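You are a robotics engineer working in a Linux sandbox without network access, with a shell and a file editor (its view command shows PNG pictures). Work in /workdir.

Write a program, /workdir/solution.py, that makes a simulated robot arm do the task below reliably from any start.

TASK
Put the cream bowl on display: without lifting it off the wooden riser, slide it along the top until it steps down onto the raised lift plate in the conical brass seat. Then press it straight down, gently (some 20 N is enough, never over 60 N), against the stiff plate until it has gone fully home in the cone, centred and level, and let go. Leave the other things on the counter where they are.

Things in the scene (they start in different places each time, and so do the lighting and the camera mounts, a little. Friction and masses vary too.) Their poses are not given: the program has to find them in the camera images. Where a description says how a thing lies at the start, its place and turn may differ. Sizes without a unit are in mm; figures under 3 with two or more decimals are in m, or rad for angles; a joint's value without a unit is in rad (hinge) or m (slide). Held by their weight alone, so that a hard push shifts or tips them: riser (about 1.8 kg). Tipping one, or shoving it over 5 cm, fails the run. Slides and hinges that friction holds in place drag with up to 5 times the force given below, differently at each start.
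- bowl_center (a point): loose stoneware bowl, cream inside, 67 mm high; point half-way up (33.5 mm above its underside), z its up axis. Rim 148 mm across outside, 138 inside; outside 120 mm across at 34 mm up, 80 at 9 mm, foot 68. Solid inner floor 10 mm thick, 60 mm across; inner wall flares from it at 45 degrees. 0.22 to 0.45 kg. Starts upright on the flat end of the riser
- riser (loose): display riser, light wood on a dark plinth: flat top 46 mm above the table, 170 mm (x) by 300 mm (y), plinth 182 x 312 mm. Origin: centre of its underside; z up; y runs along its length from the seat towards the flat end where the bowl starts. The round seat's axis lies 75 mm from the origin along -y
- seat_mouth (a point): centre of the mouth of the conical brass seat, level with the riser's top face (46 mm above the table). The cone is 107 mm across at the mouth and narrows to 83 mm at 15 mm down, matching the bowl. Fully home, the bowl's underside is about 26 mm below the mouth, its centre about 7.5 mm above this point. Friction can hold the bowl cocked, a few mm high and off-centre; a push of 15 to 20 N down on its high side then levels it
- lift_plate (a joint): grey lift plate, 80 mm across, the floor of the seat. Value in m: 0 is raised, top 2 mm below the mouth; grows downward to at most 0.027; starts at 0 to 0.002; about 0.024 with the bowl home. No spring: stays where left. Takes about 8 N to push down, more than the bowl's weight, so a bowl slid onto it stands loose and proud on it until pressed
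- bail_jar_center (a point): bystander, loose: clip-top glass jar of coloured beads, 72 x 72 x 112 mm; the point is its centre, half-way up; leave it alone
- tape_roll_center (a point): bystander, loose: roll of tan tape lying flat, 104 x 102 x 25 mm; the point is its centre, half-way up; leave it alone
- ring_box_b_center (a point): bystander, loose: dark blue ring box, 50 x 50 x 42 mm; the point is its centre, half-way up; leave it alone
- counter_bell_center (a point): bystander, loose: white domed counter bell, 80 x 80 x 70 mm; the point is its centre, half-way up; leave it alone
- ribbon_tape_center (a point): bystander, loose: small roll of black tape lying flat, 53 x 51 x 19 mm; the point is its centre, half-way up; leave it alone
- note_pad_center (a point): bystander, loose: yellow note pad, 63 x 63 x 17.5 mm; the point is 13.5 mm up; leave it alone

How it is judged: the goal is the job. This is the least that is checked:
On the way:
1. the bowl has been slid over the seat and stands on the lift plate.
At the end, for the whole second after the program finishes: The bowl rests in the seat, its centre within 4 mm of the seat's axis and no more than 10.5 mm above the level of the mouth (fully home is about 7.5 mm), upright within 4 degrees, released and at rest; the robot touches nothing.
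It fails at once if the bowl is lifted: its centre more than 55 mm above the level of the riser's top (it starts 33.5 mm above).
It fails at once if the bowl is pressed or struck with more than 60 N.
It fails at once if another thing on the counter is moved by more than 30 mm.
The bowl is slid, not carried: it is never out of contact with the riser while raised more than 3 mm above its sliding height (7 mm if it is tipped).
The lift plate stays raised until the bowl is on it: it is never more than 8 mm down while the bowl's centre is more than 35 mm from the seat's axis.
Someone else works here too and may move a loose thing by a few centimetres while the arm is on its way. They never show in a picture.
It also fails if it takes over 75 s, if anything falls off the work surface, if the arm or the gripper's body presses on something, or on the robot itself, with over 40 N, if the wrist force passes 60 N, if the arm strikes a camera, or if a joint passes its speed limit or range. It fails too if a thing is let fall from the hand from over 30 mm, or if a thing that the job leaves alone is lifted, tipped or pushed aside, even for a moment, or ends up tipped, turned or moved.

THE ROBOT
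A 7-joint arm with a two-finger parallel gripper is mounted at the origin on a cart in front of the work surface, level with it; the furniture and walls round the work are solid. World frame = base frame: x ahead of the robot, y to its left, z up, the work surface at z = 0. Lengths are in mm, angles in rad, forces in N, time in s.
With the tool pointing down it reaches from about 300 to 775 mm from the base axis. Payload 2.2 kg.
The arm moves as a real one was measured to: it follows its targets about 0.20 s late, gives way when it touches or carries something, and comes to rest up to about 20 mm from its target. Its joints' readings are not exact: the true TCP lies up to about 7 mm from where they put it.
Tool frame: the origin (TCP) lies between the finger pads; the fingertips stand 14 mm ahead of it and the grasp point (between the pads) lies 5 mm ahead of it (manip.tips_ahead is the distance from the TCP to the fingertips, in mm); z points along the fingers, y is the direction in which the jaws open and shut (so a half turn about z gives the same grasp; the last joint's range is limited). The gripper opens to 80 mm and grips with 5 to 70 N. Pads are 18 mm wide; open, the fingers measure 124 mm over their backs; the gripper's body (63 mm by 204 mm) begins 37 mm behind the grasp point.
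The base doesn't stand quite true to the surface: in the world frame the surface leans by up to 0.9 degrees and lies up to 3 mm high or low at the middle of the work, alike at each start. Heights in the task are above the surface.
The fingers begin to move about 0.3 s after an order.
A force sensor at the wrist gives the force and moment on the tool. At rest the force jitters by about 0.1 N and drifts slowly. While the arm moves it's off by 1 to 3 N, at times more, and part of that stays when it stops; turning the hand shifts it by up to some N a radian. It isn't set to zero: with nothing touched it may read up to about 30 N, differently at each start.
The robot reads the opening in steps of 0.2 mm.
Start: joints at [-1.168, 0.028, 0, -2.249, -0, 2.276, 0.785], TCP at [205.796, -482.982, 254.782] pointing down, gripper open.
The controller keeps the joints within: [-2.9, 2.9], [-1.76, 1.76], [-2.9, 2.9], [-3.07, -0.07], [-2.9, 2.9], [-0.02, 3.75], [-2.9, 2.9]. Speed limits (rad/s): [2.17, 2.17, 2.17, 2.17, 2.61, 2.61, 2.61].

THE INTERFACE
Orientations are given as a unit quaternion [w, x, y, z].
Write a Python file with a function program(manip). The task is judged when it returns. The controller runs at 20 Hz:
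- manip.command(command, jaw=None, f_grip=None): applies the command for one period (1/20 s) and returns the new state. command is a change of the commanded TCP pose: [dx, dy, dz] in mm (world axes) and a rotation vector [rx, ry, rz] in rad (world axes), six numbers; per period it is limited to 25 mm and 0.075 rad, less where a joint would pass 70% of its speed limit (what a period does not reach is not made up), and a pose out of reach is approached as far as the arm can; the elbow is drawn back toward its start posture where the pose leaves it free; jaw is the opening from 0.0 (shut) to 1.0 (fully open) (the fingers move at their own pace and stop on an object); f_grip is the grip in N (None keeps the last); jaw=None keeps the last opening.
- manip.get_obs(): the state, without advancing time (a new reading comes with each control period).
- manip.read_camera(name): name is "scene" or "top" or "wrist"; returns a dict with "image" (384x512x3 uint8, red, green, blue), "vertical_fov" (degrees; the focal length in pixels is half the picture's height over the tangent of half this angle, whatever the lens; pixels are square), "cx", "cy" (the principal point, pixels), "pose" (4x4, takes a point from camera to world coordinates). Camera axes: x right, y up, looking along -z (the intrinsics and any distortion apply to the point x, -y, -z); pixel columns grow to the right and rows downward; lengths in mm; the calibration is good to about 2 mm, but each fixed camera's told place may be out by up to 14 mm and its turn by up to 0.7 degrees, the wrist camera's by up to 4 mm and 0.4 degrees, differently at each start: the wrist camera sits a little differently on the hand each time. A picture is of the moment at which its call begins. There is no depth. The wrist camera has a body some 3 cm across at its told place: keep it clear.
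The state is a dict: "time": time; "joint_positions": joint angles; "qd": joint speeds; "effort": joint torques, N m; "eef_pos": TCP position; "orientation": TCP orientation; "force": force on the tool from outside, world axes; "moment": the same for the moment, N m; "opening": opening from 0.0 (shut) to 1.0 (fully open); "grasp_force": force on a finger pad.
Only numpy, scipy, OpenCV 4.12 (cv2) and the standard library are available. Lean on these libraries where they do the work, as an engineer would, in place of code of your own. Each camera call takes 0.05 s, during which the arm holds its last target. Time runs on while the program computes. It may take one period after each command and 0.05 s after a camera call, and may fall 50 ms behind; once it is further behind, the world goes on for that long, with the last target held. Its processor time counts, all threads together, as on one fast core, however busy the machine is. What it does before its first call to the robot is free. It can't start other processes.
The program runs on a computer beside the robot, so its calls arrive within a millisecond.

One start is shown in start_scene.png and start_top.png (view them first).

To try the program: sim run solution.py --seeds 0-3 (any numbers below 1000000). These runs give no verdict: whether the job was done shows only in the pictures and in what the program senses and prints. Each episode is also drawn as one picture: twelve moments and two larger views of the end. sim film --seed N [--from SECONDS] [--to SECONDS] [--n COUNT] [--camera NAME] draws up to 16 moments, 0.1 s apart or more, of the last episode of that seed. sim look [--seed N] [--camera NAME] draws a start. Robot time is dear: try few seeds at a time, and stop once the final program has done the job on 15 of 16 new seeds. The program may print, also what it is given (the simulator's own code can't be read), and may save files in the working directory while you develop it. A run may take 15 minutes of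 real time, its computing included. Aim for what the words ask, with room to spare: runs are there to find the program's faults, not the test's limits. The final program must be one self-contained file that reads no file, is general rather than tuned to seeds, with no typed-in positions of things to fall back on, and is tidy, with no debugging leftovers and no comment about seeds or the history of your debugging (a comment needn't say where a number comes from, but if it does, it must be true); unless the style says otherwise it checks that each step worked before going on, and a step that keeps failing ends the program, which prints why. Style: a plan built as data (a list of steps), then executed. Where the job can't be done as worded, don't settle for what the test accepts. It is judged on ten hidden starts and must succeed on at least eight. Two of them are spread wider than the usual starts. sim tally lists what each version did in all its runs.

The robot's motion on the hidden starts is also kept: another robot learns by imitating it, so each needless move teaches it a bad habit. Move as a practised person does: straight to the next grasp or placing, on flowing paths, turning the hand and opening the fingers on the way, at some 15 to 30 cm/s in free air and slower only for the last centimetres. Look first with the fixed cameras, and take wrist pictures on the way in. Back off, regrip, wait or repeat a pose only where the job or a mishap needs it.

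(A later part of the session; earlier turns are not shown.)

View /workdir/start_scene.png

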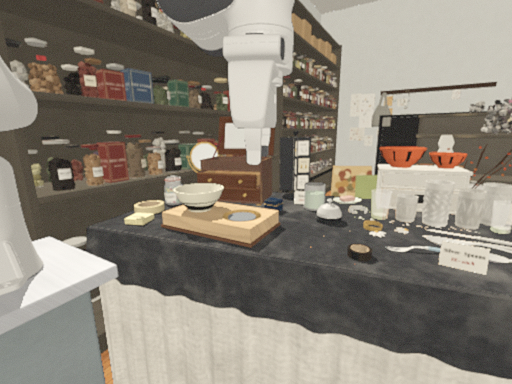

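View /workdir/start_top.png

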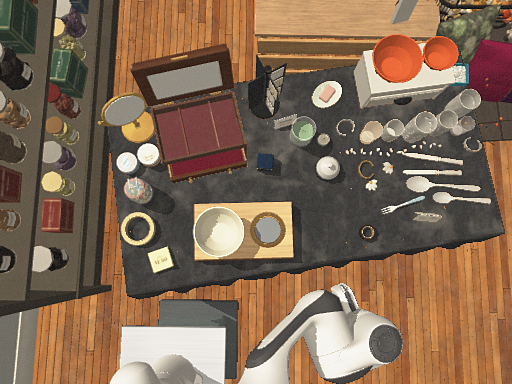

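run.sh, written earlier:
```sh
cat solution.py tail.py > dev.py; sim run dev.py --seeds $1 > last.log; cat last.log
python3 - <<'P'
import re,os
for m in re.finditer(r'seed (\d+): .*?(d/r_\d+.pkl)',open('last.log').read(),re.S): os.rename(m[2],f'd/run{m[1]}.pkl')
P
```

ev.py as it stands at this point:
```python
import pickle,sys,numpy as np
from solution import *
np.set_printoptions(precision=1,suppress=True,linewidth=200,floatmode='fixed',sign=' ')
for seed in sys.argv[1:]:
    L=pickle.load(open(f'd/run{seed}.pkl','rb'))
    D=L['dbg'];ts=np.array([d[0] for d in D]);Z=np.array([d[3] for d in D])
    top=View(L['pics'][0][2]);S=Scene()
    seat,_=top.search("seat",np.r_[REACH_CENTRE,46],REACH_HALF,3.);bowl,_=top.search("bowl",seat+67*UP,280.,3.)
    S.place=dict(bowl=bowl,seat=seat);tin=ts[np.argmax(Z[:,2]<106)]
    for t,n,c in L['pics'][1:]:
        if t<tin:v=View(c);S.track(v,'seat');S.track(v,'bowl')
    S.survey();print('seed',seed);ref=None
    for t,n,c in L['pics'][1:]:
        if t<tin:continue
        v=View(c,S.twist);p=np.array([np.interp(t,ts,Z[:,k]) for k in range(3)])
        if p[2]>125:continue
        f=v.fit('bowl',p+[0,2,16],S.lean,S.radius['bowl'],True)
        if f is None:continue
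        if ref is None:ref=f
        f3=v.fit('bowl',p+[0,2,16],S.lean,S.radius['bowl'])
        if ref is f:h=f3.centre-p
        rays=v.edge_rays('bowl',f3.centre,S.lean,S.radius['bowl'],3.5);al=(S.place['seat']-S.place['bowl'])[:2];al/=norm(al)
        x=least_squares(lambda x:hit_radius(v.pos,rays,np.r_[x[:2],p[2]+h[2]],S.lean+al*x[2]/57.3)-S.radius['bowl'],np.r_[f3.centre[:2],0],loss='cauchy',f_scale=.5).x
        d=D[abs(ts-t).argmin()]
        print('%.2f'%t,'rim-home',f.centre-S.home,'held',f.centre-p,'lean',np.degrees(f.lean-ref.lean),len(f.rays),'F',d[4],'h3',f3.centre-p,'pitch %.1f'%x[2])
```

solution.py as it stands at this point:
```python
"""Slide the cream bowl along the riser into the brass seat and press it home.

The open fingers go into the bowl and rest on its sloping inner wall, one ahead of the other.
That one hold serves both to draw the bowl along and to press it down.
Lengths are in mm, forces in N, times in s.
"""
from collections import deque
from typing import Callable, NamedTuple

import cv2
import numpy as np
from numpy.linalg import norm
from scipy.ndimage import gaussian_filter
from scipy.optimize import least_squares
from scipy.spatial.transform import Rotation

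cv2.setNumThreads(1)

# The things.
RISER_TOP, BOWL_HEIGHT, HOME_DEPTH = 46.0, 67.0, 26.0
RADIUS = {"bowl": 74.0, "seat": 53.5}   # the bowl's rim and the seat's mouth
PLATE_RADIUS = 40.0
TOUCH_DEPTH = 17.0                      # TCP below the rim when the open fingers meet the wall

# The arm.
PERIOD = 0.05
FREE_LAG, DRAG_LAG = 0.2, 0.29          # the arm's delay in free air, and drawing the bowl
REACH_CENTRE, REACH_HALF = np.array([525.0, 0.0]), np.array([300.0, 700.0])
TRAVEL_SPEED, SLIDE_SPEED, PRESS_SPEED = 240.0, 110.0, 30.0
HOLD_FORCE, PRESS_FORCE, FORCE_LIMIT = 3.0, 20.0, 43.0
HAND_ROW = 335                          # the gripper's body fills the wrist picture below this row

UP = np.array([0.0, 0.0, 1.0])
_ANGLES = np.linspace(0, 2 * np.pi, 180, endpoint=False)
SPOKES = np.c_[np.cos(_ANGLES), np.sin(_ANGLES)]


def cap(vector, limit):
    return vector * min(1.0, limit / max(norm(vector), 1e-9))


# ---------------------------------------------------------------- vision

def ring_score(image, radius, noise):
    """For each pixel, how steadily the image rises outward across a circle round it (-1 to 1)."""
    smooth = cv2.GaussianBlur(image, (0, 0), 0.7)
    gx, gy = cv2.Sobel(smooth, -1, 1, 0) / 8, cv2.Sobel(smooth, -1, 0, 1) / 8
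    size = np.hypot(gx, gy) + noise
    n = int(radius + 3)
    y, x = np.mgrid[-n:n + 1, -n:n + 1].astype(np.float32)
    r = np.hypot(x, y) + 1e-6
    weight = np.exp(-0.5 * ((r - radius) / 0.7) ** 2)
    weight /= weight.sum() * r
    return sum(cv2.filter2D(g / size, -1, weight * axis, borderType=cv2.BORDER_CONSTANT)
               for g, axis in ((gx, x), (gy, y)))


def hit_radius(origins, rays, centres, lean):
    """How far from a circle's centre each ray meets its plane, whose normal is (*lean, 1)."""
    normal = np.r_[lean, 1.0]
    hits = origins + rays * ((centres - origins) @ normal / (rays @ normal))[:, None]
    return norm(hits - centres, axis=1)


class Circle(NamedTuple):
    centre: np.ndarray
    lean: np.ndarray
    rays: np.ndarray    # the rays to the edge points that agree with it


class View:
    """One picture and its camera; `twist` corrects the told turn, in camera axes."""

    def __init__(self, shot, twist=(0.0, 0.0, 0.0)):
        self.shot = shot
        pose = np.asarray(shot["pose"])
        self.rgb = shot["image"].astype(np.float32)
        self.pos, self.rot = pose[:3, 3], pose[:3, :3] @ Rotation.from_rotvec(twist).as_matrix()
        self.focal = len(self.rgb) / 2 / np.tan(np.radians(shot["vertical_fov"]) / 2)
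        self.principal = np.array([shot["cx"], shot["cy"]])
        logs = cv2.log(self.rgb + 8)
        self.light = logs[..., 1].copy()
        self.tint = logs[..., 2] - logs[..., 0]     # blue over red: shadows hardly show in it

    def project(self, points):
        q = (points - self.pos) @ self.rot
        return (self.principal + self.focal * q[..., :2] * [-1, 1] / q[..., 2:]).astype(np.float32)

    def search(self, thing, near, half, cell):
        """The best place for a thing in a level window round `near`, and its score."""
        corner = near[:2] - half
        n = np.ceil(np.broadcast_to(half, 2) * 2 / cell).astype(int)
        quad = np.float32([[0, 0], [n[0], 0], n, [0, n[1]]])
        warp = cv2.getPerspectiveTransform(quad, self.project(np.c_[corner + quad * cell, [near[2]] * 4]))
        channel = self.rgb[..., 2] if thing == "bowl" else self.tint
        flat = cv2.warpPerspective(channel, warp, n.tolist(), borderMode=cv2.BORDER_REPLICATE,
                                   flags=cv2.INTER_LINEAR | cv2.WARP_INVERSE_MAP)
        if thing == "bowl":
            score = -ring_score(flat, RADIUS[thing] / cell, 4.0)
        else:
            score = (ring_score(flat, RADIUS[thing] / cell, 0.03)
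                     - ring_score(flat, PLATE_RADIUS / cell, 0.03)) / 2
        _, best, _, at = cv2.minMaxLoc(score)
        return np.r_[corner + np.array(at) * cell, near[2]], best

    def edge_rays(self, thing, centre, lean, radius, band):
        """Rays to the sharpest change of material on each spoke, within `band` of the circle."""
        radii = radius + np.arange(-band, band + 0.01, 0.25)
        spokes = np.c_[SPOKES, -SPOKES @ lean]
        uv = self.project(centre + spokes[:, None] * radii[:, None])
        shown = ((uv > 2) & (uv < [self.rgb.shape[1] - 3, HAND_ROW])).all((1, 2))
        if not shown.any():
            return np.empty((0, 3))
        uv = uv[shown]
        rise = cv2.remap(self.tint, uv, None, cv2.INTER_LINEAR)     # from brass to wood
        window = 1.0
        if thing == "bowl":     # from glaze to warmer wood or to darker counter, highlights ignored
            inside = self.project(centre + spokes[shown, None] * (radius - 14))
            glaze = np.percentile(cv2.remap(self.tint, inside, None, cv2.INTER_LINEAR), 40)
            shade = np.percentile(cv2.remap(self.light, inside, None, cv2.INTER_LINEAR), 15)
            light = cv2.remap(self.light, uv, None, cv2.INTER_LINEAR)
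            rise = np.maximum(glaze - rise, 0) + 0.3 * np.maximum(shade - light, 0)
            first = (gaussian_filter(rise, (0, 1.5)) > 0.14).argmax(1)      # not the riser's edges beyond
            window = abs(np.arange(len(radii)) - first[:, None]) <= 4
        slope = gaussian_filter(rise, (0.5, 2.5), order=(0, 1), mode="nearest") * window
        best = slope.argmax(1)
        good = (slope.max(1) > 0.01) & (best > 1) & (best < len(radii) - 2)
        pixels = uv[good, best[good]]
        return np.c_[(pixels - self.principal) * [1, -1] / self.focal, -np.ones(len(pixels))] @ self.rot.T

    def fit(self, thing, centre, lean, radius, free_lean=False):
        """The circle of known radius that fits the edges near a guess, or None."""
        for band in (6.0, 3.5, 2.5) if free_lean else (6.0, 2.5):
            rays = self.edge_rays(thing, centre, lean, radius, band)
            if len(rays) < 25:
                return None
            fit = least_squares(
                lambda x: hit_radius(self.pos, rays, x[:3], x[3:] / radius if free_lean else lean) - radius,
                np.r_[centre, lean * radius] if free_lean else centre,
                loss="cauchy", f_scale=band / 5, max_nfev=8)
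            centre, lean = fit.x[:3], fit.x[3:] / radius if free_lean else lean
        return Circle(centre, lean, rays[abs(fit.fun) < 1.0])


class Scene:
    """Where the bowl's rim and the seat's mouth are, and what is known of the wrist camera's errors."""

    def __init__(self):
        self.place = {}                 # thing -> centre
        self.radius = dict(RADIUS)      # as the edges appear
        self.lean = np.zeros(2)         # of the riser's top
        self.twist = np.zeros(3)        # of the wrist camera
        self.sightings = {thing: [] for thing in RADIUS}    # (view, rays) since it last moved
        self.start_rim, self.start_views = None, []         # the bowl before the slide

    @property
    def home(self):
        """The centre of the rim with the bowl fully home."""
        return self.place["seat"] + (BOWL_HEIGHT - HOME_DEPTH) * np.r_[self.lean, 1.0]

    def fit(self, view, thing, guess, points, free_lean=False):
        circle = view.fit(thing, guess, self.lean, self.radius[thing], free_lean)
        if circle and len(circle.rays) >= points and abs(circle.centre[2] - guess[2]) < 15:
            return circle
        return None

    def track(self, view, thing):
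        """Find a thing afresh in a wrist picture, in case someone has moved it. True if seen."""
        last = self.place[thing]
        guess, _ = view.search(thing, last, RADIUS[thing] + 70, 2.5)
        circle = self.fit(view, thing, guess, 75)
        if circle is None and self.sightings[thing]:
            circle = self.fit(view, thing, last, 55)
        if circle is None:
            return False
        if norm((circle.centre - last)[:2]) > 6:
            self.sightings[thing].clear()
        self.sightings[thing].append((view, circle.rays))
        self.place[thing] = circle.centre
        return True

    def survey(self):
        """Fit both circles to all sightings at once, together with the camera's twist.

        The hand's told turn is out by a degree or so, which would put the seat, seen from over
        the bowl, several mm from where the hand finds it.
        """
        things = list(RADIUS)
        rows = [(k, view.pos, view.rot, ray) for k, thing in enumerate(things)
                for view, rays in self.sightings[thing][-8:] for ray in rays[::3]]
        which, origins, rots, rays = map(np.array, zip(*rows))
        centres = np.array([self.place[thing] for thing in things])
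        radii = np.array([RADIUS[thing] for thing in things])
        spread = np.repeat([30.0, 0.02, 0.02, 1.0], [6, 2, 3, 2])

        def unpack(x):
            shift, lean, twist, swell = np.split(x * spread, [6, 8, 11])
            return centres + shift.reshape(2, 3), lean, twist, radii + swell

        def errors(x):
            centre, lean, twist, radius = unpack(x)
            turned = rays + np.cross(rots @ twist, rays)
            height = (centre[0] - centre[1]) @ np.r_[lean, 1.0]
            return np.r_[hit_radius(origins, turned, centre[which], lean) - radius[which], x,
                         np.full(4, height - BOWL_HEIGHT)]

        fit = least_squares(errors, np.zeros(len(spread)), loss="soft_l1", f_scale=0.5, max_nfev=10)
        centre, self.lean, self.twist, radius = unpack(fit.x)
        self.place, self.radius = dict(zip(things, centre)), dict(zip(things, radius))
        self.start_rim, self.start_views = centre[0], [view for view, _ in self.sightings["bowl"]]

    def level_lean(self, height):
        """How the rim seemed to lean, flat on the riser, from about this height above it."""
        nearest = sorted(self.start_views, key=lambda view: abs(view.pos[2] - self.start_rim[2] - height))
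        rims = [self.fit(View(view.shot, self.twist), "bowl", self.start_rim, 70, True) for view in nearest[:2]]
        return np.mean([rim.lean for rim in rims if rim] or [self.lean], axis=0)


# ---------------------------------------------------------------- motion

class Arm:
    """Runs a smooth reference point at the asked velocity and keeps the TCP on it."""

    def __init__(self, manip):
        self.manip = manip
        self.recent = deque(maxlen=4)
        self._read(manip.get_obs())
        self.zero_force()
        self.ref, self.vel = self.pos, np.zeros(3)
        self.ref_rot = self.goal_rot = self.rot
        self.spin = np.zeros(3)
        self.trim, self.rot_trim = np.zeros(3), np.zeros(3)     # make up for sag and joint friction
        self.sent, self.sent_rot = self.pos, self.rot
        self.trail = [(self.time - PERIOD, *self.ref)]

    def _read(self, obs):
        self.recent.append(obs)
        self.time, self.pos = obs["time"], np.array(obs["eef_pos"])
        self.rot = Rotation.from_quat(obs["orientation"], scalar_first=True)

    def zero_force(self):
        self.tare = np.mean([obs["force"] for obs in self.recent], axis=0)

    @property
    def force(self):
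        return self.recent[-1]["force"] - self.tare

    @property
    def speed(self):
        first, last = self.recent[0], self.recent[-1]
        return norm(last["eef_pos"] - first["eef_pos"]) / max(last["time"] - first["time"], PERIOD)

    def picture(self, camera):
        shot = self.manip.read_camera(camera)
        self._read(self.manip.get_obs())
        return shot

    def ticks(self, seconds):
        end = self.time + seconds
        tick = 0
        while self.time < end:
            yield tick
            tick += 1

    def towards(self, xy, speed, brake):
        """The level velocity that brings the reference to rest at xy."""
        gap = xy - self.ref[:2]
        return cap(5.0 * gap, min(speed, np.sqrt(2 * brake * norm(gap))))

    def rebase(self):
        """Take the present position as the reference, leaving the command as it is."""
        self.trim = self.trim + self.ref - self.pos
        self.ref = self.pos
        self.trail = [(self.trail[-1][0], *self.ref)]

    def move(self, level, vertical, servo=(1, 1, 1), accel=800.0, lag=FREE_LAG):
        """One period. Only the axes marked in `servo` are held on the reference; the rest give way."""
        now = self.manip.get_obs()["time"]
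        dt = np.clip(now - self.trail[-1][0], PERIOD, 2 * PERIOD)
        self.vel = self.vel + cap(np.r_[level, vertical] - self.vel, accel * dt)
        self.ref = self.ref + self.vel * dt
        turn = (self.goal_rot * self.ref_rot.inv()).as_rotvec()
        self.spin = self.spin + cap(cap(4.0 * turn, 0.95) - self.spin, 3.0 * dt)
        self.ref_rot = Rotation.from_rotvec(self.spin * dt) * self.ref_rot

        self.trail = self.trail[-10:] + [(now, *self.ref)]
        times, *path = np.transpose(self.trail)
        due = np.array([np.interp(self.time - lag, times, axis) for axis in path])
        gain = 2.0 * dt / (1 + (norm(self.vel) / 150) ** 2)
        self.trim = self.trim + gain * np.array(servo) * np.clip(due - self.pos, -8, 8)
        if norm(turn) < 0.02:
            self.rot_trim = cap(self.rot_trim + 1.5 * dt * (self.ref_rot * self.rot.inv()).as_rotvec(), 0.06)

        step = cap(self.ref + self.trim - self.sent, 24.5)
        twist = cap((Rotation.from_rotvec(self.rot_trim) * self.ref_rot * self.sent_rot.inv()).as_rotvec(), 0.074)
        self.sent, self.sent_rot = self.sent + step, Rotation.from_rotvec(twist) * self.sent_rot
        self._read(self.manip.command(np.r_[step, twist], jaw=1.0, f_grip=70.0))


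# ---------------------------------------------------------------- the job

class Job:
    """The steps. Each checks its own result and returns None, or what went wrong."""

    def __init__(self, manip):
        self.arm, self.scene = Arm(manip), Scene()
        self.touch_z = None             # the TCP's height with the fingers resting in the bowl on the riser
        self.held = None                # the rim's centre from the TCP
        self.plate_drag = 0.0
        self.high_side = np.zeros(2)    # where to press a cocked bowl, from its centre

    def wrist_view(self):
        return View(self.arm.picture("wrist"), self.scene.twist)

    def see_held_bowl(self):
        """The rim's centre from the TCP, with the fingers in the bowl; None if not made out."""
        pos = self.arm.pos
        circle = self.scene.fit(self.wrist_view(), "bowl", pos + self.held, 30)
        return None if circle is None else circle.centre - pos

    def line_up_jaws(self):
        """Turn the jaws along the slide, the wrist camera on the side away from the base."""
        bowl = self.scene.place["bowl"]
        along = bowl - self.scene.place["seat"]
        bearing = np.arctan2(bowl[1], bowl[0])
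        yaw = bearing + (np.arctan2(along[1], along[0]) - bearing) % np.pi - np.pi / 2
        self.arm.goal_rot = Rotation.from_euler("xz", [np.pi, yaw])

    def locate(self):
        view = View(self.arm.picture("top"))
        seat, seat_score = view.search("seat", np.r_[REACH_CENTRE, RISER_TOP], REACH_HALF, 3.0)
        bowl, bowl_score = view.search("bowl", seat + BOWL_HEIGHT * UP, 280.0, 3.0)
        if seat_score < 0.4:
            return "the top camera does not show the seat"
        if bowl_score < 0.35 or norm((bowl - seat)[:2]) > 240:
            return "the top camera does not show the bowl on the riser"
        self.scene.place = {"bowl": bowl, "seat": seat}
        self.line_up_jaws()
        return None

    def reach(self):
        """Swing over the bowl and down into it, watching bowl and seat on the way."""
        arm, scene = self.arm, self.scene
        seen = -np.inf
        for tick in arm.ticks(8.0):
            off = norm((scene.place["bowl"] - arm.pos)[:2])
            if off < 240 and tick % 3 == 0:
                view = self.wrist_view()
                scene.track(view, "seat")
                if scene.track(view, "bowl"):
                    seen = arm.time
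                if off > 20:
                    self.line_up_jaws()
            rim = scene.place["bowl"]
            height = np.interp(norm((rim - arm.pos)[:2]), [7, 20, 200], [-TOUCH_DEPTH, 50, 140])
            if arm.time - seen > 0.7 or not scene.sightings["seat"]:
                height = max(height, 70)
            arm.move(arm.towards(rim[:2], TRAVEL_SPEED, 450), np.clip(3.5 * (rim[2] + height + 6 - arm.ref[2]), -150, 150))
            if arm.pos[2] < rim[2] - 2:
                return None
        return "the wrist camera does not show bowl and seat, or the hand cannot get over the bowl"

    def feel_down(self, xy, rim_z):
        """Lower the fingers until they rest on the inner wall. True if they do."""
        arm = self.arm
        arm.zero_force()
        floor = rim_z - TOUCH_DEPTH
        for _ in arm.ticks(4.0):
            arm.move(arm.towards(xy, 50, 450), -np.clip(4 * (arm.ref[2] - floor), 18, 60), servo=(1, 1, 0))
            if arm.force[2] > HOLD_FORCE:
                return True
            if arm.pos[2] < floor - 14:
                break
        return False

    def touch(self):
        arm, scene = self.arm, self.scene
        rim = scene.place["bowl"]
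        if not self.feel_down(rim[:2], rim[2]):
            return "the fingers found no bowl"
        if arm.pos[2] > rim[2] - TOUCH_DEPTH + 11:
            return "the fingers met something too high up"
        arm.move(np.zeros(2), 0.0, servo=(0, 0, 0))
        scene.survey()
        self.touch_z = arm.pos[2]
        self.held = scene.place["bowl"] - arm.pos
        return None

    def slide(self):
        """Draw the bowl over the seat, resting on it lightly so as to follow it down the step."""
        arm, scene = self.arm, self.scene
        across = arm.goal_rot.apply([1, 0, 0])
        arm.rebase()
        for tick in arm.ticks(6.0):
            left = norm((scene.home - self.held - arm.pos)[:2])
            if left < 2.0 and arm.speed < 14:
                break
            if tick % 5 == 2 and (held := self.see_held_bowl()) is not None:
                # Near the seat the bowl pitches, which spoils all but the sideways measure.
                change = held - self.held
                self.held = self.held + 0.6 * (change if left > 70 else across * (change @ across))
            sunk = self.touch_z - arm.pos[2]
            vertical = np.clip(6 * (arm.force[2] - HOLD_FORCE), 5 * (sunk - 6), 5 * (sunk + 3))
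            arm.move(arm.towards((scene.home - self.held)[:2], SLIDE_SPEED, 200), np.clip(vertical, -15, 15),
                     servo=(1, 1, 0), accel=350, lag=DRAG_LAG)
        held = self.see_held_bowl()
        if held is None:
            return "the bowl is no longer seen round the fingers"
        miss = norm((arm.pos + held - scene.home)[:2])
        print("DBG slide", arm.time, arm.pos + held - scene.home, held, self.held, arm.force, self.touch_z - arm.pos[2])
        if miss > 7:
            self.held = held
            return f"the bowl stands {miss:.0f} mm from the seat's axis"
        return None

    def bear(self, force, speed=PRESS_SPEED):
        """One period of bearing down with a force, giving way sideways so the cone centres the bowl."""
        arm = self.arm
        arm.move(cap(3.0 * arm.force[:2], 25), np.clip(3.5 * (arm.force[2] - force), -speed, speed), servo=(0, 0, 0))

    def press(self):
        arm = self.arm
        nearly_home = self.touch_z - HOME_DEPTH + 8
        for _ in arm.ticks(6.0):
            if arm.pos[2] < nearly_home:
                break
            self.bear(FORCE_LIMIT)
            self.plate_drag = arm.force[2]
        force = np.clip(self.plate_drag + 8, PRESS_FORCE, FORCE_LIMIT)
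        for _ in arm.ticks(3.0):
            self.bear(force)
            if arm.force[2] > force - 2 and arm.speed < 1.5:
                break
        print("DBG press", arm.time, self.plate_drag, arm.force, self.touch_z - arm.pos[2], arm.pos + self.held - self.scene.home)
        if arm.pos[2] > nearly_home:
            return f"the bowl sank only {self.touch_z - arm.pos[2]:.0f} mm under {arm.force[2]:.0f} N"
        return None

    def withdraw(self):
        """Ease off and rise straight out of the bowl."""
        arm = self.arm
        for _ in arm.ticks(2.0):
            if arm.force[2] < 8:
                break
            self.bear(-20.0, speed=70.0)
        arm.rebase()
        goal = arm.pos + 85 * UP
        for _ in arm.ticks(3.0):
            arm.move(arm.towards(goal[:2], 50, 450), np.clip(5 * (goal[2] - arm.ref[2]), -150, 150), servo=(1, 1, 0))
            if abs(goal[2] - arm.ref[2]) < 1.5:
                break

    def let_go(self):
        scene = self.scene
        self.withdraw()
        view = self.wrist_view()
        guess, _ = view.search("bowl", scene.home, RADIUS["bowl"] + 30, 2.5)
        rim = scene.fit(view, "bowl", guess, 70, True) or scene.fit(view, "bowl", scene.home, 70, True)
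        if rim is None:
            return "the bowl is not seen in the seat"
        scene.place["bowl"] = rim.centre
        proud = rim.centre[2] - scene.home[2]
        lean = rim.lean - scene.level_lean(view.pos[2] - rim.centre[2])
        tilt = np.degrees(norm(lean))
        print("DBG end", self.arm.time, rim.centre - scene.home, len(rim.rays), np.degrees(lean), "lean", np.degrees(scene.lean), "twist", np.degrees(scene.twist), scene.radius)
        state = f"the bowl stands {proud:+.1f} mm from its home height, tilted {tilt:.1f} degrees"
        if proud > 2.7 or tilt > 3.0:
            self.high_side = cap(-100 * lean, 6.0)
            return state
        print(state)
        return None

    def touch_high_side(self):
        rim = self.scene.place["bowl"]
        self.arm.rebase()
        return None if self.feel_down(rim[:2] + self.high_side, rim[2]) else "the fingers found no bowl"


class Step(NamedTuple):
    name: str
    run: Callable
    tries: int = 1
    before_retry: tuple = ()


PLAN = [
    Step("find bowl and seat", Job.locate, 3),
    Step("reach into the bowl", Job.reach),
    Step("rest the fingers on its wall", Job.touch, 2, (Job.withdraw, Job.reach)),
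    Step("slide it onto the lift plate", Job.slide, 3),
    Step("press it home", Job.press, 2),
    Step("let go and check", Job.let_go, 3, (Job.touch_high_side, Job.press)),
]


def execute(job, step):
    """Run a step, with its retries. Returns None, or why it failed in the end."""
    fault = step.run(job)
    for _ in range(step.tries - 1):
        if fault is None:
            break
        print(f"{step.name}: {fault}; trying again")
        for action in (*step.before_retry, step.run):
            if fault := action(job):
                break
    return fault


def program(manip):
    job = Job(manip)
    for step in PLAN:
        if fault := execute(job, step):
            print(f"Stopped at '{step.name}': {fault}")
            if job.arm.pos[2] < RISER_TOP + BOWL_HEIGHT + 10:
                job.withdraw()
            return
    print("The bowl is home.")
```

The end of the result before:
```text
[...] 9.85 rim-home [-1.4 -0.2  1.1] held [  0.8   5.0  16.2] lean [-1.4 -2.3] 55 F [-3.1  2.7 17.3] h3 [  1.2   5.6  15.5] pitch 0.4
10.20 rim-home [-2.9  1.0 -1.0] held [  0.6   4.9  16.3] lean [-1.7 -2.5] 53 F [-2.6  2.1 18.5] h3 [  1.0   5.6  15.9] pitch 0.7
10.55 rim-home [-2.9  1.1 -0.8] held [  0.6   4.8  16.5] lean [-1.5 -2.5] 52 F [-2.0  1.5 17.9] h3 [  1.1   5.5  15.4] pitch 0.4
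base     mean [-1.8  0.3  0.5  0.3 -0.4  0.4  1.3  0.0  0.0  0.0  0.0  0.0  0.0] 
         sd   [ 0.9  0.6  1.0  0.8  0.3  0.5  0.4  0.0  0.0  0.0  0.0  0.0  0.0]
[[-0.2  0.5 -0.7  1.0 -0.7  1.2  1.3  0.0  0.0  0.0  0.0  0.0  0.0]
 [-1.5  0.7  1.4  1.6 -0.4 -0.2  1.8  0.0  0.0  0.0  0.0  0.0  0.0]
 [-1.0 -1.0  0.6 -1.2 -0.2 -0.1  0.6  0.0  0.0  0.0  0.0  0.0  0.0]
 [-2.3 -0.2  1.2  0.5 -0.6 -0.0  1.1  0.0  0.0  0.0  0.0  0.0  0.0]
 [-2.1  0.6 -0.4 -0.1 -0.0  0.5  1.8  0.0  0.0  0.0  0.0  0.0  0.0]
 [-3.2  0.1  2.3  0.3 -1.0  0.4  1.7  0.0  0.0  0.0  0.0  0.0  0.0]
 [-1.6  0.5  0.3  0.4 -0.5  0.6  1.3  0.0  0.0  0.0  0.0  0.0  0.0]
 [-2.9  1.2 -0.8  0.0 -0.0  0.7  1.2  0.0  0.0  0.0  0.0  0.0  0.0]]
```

```bash
cd /workdir; python3 - <<'E'
s=open('solution.py').read()
def rep(a,b):
    global s
    assert s.count(a)==1,a
    s=s.replace(a,b)
def between(a,b,new):
    global s
    i=s.index(a);j=s.index(b,i);s=s[:i]+new+s[j:]
between("    def fit(self, thing, centre","\n\nclass Scene",'''    def fit(self, thing, centre, lean, radius, freedom):
        """The circle of known radius that fits the edges near a guess, or None.

        The rows of `freedom` are the ways in which it may differ from the guess.
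        """
        pose = np.r_[centre, lean * radius]
        for band in (6.0, 3.5, 2.5) if freedom is ANY_POSE else (6.0, 3.0):
            rays = self.edge_rays(thing, pose[:3], pose[3:] / radius, radius, band)
            if len(rays) < 25:
                return None

            def errors(x):
                moved = pose + x @ freedom
                return hit_radius(self.pos, rays, moved[:3], moved[3:] / radius) - radius

            fit = least_squares(errors, np.zeros(len(freedom)), loss="cauchy", f_scale=band / 5, max_nfev=10)
            pose = pose + fit.x @ freedom
        return Circle(pose[:3], pose[3:] / radius, rays[abs(fit.fun) < 1.0])
''')
rep("SPOKES = np.c_[np.cos(_ANGLES), np.sin(_ANGLES)]\n","""SPOKES = np.c_[np.cos(_ANGLES), np.sin(_ANGLES)]
ANY_POSE = np.eye(5)                    # a circle's freedoms: x, y, z, lean in x, lean in y
ANY_PLACE = ANY_POSE[:3]
""")
rep("points, free_lean=False):","points, freedom=ANY_PLACE):")
rep("self.radius[thing], free_lean)","self.radius[thing], freedom)")
s=s.replace("70, True)","70, ANY_POSE)")
rep("HAND_ROW =","RIM_BIAS = -1.8                         # measured: a seated bowl's rim shows this far off the seat, in tool x\nHAND_ROW =")
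between("    def see_held_bowl","    def line_up_jaws",'''    def see_held_bowl(self, freedom):
        """With the fingers in the bowl: its rim's centre from the TCP and its lean, or None."""
        pos = self.arm.pos
        rim = self.scene.fit(self.wrist_view(), "bowl", pos + self.held, 30, freedom)
        return None if rim is None else (rim.centre - pos, rim.lean - self.scene.lean)

''')
between("    def slide(self)","    def bear",'''    def slide(self):
        """Draw the bowl over the seat, resting on it lightly so as to follow it down the step."""
        arm, scene = self.arm, self.scene
        across, along, _ = self.level_hand.as_matrix().T
        pitching = np.r_[ANY_POSE[:2], [np.r_[0, 0, 0, along[:2]]]]
        target = scene.home + RIM_BIAS * across
        arm.rebase()
        for tick in arm.ticks(5.0):
            left = norm((target - self.held - arm.pos)[:2])
            if left < (2.5 if norm(arm.vel[:2]) > 2 else 4.0) and arm.speed < 14:
                break
            flat = norm((target - self.held - arm.pos)[:2]) > 60
            if tick % 5 == 2 and left > 25 and (seen := self.see_held_bowl(ANY_PLACE if flat else pitching)):
                self.held = self.held + 0.7 * (seen[0] - self.held)
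            sunk = self.touch_z - arm.pos[2]
            vertical = np.clip(6 * (arm.force[2] - HOLD_FORCE), 5 * (sunk - 6), 5 * (sunk + 3))
            arm.move(arm.towards((target - self.held)[:2], SLIDE_SPEED, 200), np.clip(vertical, -15, 15),
                     servo=(1, 1, 0), accel=350, lag=DRAG_LAG)
        seen = self.see_held_bowl(pitching)
        if seen is None:
            return "the bowl is no longer seen round the fingers"
        self.held, lean = seen
        miss = norm((arm.pos + self.held - target)[:2])
        print("DBG slide", arm.time, arm.pos + self.held - target, self.held, np.degrees(lean), arm.force, self.touch_z - arm.pos[2])
        if miss > 6:
            return f"the bowl stands {miss:.0f} mm from the seat's axis"
        # The bowl pitches as it steps down and the fingers' friction keeps it so: roll it level.
        arm.goal_rot = Rotation.from_rotvec(cap(0.8 * np.cross(np.r_[lean, 0], UP), 0.07)) * self.level_hand
        return None

''')
rep("            flat = norm((target - self.held - arm.pos)[:2]) > 60\n","")
rep("ANY_PLACE if flat else","ANY_PLACE if left > 60 else")
rep("self.arm.goal_rot = Rotation.from_euler","self.arm.goal_rot = self.level_hand = Rotation.from_euler")
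rep("        self.plate_drag = 0.0\n","        self.level_hand = None          # the hand's turn for the slide\n        self.plate_drag = 0.0\n")
open('solution.py','w').write(s)
s=open('ev.py').read()
s=s.replace("S.radius['bowl'],True)","S.radius['bowl'],ANY_POSE)").replace("S.lean,S.radius['bowl'])\n        if ref","S.lean,S.radius['bowl'],ANY_PLACE)\n        if ref")
open('ev.py','w').write(s)
E
bash run.sh 0,4,5,8 ;  python3 ev.py 0 4 5 8
```

```text
seed 0: ran (10.25 s)
  peaks (forces smoothed over 0.04 s; joint_speed as a share of its limit): {'wrist_N': 19.21, 'joint_speed': 0.2}
  printed:
    first seat 1.4 [-11.   -7.6   5.8]
    first bowl 1.6 [-10.8  -6.8   5.5]
    DBG slide 5.95 [ 1.9  2.4 23.7] [-1.2  1.6 15.1] [-0.5 -3.4] [0.8 2.3 3. ] 2.3659103639056127
    DBG press 7.7 7.845068075551326 [-2.8  1.3 18.2] 27.410534867564394 [-0.6  0.7 -1.3]
    DBG end 8.95 [-0.2  0.7 -0.2] 147 [-0.5 -0.4] lean [ 0.3 -0.5] twist [ 0.3  1.  -0.8] {'bowl': 74.83753893250251, 'seat': 54.759728428423465}
    the bowl stands -0.2 mm from its home height, tilted 0.6 degrees
    The bowl is home.
    d/r_390172.pkl
seed 4: ran (9.9 s)
  peaks (forces smoothed over 0.04 s; joint_speed as a share of its limit): {'wrist_N': 17.6, 'joint_speed': 0.22}
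  printed:
    first seat 0.8 [  9.3 -12.4   3.2]
    first bowl 1.0 [ 5.7 -9.4 -1.4]
    DBG slide 4.9 [ 2.6  2.3 24.2] [-0.4  1.9 11.3] [-0.3 -4.5] [0.1 1.9 3.3] 2.678860430880164
    DBG press 7.05 9.086527457032314 [-1.3  0.5 18.2] 27.380894606879863 [-0.3  0.7 -0.5]
    DBG end 8.6 [-0.5  1.5  0.8] 168 [ 0.4 -0.1] lean [-0.2 -0.3] twist [ 0.3  1.  -0.5] {'bowl': 74.34416804816411, 'seat': 55.44534494615721}
    the bowl stands +0.8 mm from its home height, tilted 0.4 degrees
    The bowl is home.
    d/r_383831.pkl
seed 5: ran (9.65 s)
  peaks (forces smoothed over 0.04 s; joint_speed as a share of its limit): {'wrist_N': 18.69, 'joint_speed': 0.22}
  printed:
    first seat 0.95 [ -0.3 -10.8   3.4]
    first bowl 1.15 [ 1.9 -9.8  2.7]
    DBG slide 5.1 [ 2.   2.4 27.8] [-1.1  0.4 14.8] [ 0.2 -2. ] [-0.8  2.8  3.3] 1.8185712449975568
    DBG press 6.9 7.714421112282059 [-3.3  1.9 18. ] 27.38738005737852 [-2.1  1.   2.3]
    DBG end 8.35 [-2.3  0.4  2.2] 145 [ 0.2 -0.6] lean [ 0.4 -1.1] twist [0.3 0.9 0.1] {'bowl': 74.39095335375457, 'seat': 55.192206957872195}
    the bowl stands +2.2 mm from its home height, tilted 0.6 degrees
    The bowl is home.
    d/r_360861.pkl
seed 8: ran (10.05 s)
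  peaks (forces smoothed over 0.04 s; joint_speed as a share of its limit): {'wrist_N': 17.64, 'joint_speed': 0.19}
  printed:
    first seat 1.25 [-3.2  4.8  0.4]
    first bowl 1.65 [-0.9  2.   3. ]
    DBG slide 5.25 [-0.7  3.3 27.1] [-4.2  3.3 19.1] [ 0.5 -2.5] [-0.1  1.8  2.9] 0.7943585992637878
    DBG press 7.35 9.56640362805603 [-0.5 -0.1 18.1] 26.792863051877703 [-1.1  0.4  1.1]
    DBG end 8.75 [-0.8 -0.1  1.9] 145 [0.3 0.2] lean [-0.3 -1.3] twist [ 0.1  1.1 -0.2] {'bowl': 73.79335372631795, 'seat': 54.95829688895677}
    the bowl stands +1.9 mm from its home height, tilted 0.3 degrees
    The bowl is home.
    d/r_359555.pkl
seed 0 drawn, picture: /workdir/pics/film_28_0.png
seed 4 drawn, picture: /workdir/pics/film_28_4.png
seed 5 drawn, picture: /workdir/pics/film_28_5.png
seed 8 drawn, picture: /workdir/pics/film_28_8.png
4 run
seed 0
3.65 rim-home [  26.6  161.3   27.4] held [-1.9  1.6 16.5] lean [ 0.0  0.0] 56 F [-3.9  1.6  7.7] h3 [-1.8  1.9 15.4] pitch -0.0
3.95 rim-home [  26.6  155.3   28.0] held [-1.8  1.5 17.0] lean [ 0.2 -0.7] 58 F [ 0.1  3.2  1.4] h3 [-1.6  2.0 15.2] pitch 0.2
4.25 rim-home [  21.5  126.2   27.3] held [-1.7  1.7 16.5] lean [ 0.1 -0.0] 53 F [ 0.6  1.9  3.0] h3 [-1.6  1.9 15.2] pitch 0.2
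4.55 rim-home [ 16.0  92.5  26.6] held [-1.7  1.7 16.0] lean [-0.4  0.2] 55 F [ 0.9  3.3  2.4] h3 [-1.5  1.9 15.2] pitch 0.4
4.85 rim-home [ 11.0  59.9  27.7] held [-1.6  1.2 17.3] lean [ 0.7 -1.3] 58 F [ 0.5  1.9  2.7] h3 [-1.4  2.0 15.1] pitch 0.5
5.15 rim-home [  5.0  28.5  26.6] held [-1.6  1.3 16.7] lean [ 0.3 -0.8] 57 F [-1.0  1.7  1.9] h3 [-1.4  1.9 15.0] pitch 0.5
5.90 rim-home [  0.1   2.5  26.2] held [-1.3  0.8 17.6] lean [ 0.5 -4.8] 58 F [ 0.5  2.1  3.1] h3 [-0.5  2.4 12.0] pitch 3.6
6.25 rim-home [-0.7  0.7 26.6] held [-1.5  0.7 18.5] lean [ 0.6 -5.0] 58 F [ 0.4  2.2  6.4] h3 [-0.7  2.4 12.6] pitch 3.3
6.60 rim-home [  0.5   2.8  20.0] held [-1.1  1.6 17.0] lean [ 1.0 -2.2] 59 F [-1.8  2.5  8.1] h3 [-0.9  2.4 13.7] pitch 1.8
6.95 rim-home [ 0.6  4.1  8.4] held [-1.2  2.0 16.7] lean [ 0.7 -0.9] 58 F [-1.3  2.2  8.2] h3 [-1.1  2.5 14.6] pitch 0.9
7.30 rim-home [ 0.4  2.5  4.1] held [-1.2  1.8 17.8] lean [ 0.8 -1.2] 58 F [-1.6  0.9 12.1] h3 [-1.1  2.3 15.5] pitch -0.0
7.65 rim-home [-0.6  1.0  1.4] held [-1.3  1.9 17.8] lean [ 0.6 -0.7] 58 F [-2.8  1.3 17.9] h3 [-1.2  2.3 15.8] pitch -0.4
8.00 rim-home [-0.6  0.9  1.4] held [-1.2  1.8 17.5] lean [ 0.7 -0.7] 58 F [-0.7  0.2  9.7] h3 [-1.1  2.3 15.7] pitch -0.2
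seed 4
3.05 rim-home [  11.8  143.3   29.5] held [-1.2  1.5 14.1] lean [ 0.0  0.0] 50 F [-2.2  1.6  5.7] h3 [-0.9  2.5 10.8] pitch 0.3
3.35 rim-home [  12.0  137.0   29.2] held [-1.1  1.6 13.6] lean [-0.1  0.4] 48 F [ 1.1  3.1  2.5] h3 [-0.8  2.5 11.0] pitch 0.4
3.65 rim-home [  11.3  108.0   26.8] held [-0.5  2.3 11.2] lean [-1.5  3.7] 46 F [ 0.1  2.8  1.6] h3 [-0.5  2.3 11.4] pitch -0.6
3.95 rim-home [  7.0  73.1  27.2] held [-0.7  1.8 11.9] lean [-1.9  2.3] 52 F [-0.3  1.7  2.2] h3 [-0.5  2.3 11.3] pitch -0.2
4.25 rim-home [  3.0  41.3  29.8] held [-0.9  1.6 14.8] lean [ 0.9 -0.0] 60 F [ 0.4  1.8  2.2] h3 [-0.6  2.5 11.4] pitch -0.1
4.85 rim-home [  0.6   2.0  26.0] held [-0.5  1.3 13.3] lean [-0.0 -3.0] 59 F [-0.1  2.1  4.1] h3 [ 0.3  3.1  7.6] pitch 4.1
5.20 rim-home [  0.8   1.7  24.8] held [-0.5  1.6 12.4] lean [-0.8 -1.8] 60 F [-0.7  2.9  6.8] h3 [ 0.2  3.1  7.9] pitch 3.8
5.55 rim-home [  2.3   1.9  21.8] held [-0.5  1.9 13.1] lean [-0.1 -0.4] 57 F [-1.5  2.6  9.2] h3 [-0.1  2.9  9.4] pitch 1.9
5.90 rim-home [  1.9   3.5  12.3] held [-0.8  2.0 13.3] lean [-0.7  0.6] 57 F [-0.8  1.4  9.6] h3 [-0.4  2.8 10.8] pitch 0.4
6.25 rim-home [ 1.5  3.5  6.2] held [-0.9  2.2 13.3] lean [-1.2  1.2] 57 F [-1.2  1.4 13.2] h3 [-0.5  2.8 11.4] pitch -0.2
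6.60 rim-home [ 0.6  2.3  3.5] held [-0.9  2.3 13.0] lean [-1.4  2.0] 58 F [-1.3  0.6 15.8] h3 [-0.6  2.8 11.6] pitch -0.6
6.95 rim-home [-1.0  1.0  1.9] held [-1.0  2.2 13.8] lean [-1.1  1.4] 58 F [-1.2  0.4 17.8] h3 [-0.7  2.7 11.9] pitch -0.6
7.30 rim-home [-1.0  0.8  2.4] held [-1.0  2.0 14.2] lean [-0.8  0.8] 57 F [-0.8  0.3 16.7] h3 [-0.7  2.7 11.8] pitch -0.7
seed 5
3.20 rim-home [-12.4 143.1  28.1] held [-1.9  0.5 13.4] lean [ 0.0  0.0] 47 F [-2.2  1.6  5.5] h3 [-1.8  0.6 14.2] pitch 0.1
3.50 rim-home [-11.3 136.3  28.1] held [-1.8  0.6 13.2] lean [-0.0  0.4] 47 F [-0.7  2.2  1.1] h3 [-1.8  0.5 14.2] pitch -0.1
3.80 rim-home [ -7.1 107.1  25.9] held [-1.4  0.9 11.7] lean [-2.4  2.0] 44 F [-0.2  2.3  3.4] h3 [-1.5  0.6 15.1] pitch -1.0
4.10 rim-home [-5.1 73.3 25.9] held [-1.3  0.8 11.7] lean [-2.2  1.6] 53 F [-0.8  2.6  3.3] h3 [-1.3  0.5 14.7] pitch -0.4
4.40 rim-home [-4.2 40.3 27.8] held [-1.4  0.6 14.0] lean [ 0.6 -0.0] 59 F [ 0.6  2.1  2.8] h3 [-1.4  0.5 14.4] pitch -0.2
5.05 rim-home [  0.3   2.9  24.8] held [-1.0  0.9 11.8] lean [-0.6 -0.1] 54 F [-1.2  2.4  3.4] h3 [-0.9  0.9 12.8] pitch 1.7
5.40 rim-home [  0.2   2.3  25.8] held [-1.0  0.8 13.0] lean [ 0.3 -0.8] 51 F [-0.8  2.6  6.4] h3 [-0.9  1.0 13.1] pitch 1.5
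5.75 rim-home [  0.3   3.0  19.7] held [-1.1  1.1 12.3] lean [-0.5  0.3] 54 F [-1.7  2.9  8.0] h3 [-1.0  1.0 13.4] pitch 1.0
6.10 rim-home [-0.1  4.0  8.9] held [-1.2  1.2 12.2] lean [-1.4  0.9] 53 F [-1.2  2.1  7.8] h3 [-1.1  1.0 14.4] pitch -0.2
6.45 rim-home [-0.8  3.4  3.8] held [-1.3  1.2 13.0] lean [-1.0  1.0] 51 F [-1.7  1.4 11.3] h3 [-1.3  0.8 15.0] pitch -0.6
6.80 rim-home [-2.4  1.9  0.5] held [-1.4  1.3 13.0] lean [-1.6  1.5] 49 F [-3.6  1.8 17.5] h3 [-1.5  1.0 15.8] pitch -1.5
7.15 rim-home [-2.5  1.7  1.7] held [-1.5  1.1 14.0] lean [-0.7  0.7] 48 F [-2.5  1.4 15.3] h3 [-1.5  0.9 15.6] pitch -1.3
seed 8
3.60 rim-home [-19.5 106.5  26.5] held [-2.2  3.2 17.9] lean [ 0.0  0.0] 39 F [-1.9  0.9  6.7] h3 [-2.3  3.0 19.1] pitch -0.1
3.90 rim-home [-18.1 101.1  25.1] held [-2.1  3.6 16.2] lean [-1.7  1.1] 40 F [ 0.2  2.0  2.2] h3 [-2.2  3.1 18.9] pitch 0.0
4.20 rim-home [-11.9  72.3  24.9] held [-2.1  3.7 15.9] lean [-2.2  1.6] 46 F [-1.1  1.7  3.3] h3 [-2.3  3.0 19.2] pitch -0.3
4.50 rim-home [-6.9 38.2 25.1] held [-2.0  3.8 16.3] lean [-1.1  1.6] 44 F [-0.1  1.1  2.9] h3 [-2.2  3.3 18.5] pitch 0.2
5.20 rim-home [-2.4  3.6 24.2] held [-4.1  3.6 16.2] lean [ 0.0 -1.3] 46 F [-0.1  1.8  3.1] h3 [-4.2  3.6 16.4] pitch 2.4
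5.55 rim-home [-2.4  2.1 25.4] held [-3.9  3.5 17.8] lean [ 1.3 -1.7] 48 F [ 0.1  1.9  6.4] h3 [-4.0  3.7 16.7] pitch 2.1
5.90 rim-home [-1.1  2.2 22.1] held [-4.0  3.7 17.1] lean [ 0.6 -0.6] 47 F [-2.2  2.5 10.0] h3 [-4.1  3.8 17.6] pitch 0.9
6.25 rim-home [-1.4  3.5 11.6] held [-4.1  4.0 16.7] lean [-0.6  0.3] 47 F [-1.4  1.5  9.9] h3 [-4.1  4.0 18.6] pitch 0.5
6.60 rim-home [-1.3  3.2  6.8] held [-4.1  3.7 21.0] lean [ 1.9 -1.8] 47 F [-0.6  0.4 12.5] h3 [-4.2  3.7 19.0] pitch -0.2
6.95 rim-home [-1.1  1.7  1.9] held [-4.1  4.0 19.0] lean [ 0.6  0.0] 48 F [ 0.6 -0.8 14.8] h3 [-4.2  3.8 19.4] pitch -0.4
7.30 rim-home [-1.0  1.0  2.7] held [-4.0  3.9 20.7] lean [ 1.4 -1.1] 48 F [-0.3  0.1 18.0] h3 [-4.1  3.9 19.8] pitch -0.6
7.65 rim-home [-0.9  1.0  1.6] held [-4.1  3.9 19.3] lean [ 0.4 -0.5] 49 F [-0.1  0.1 12.0] h3 [-4.1  3.9 19.7] pitch -0.6
```

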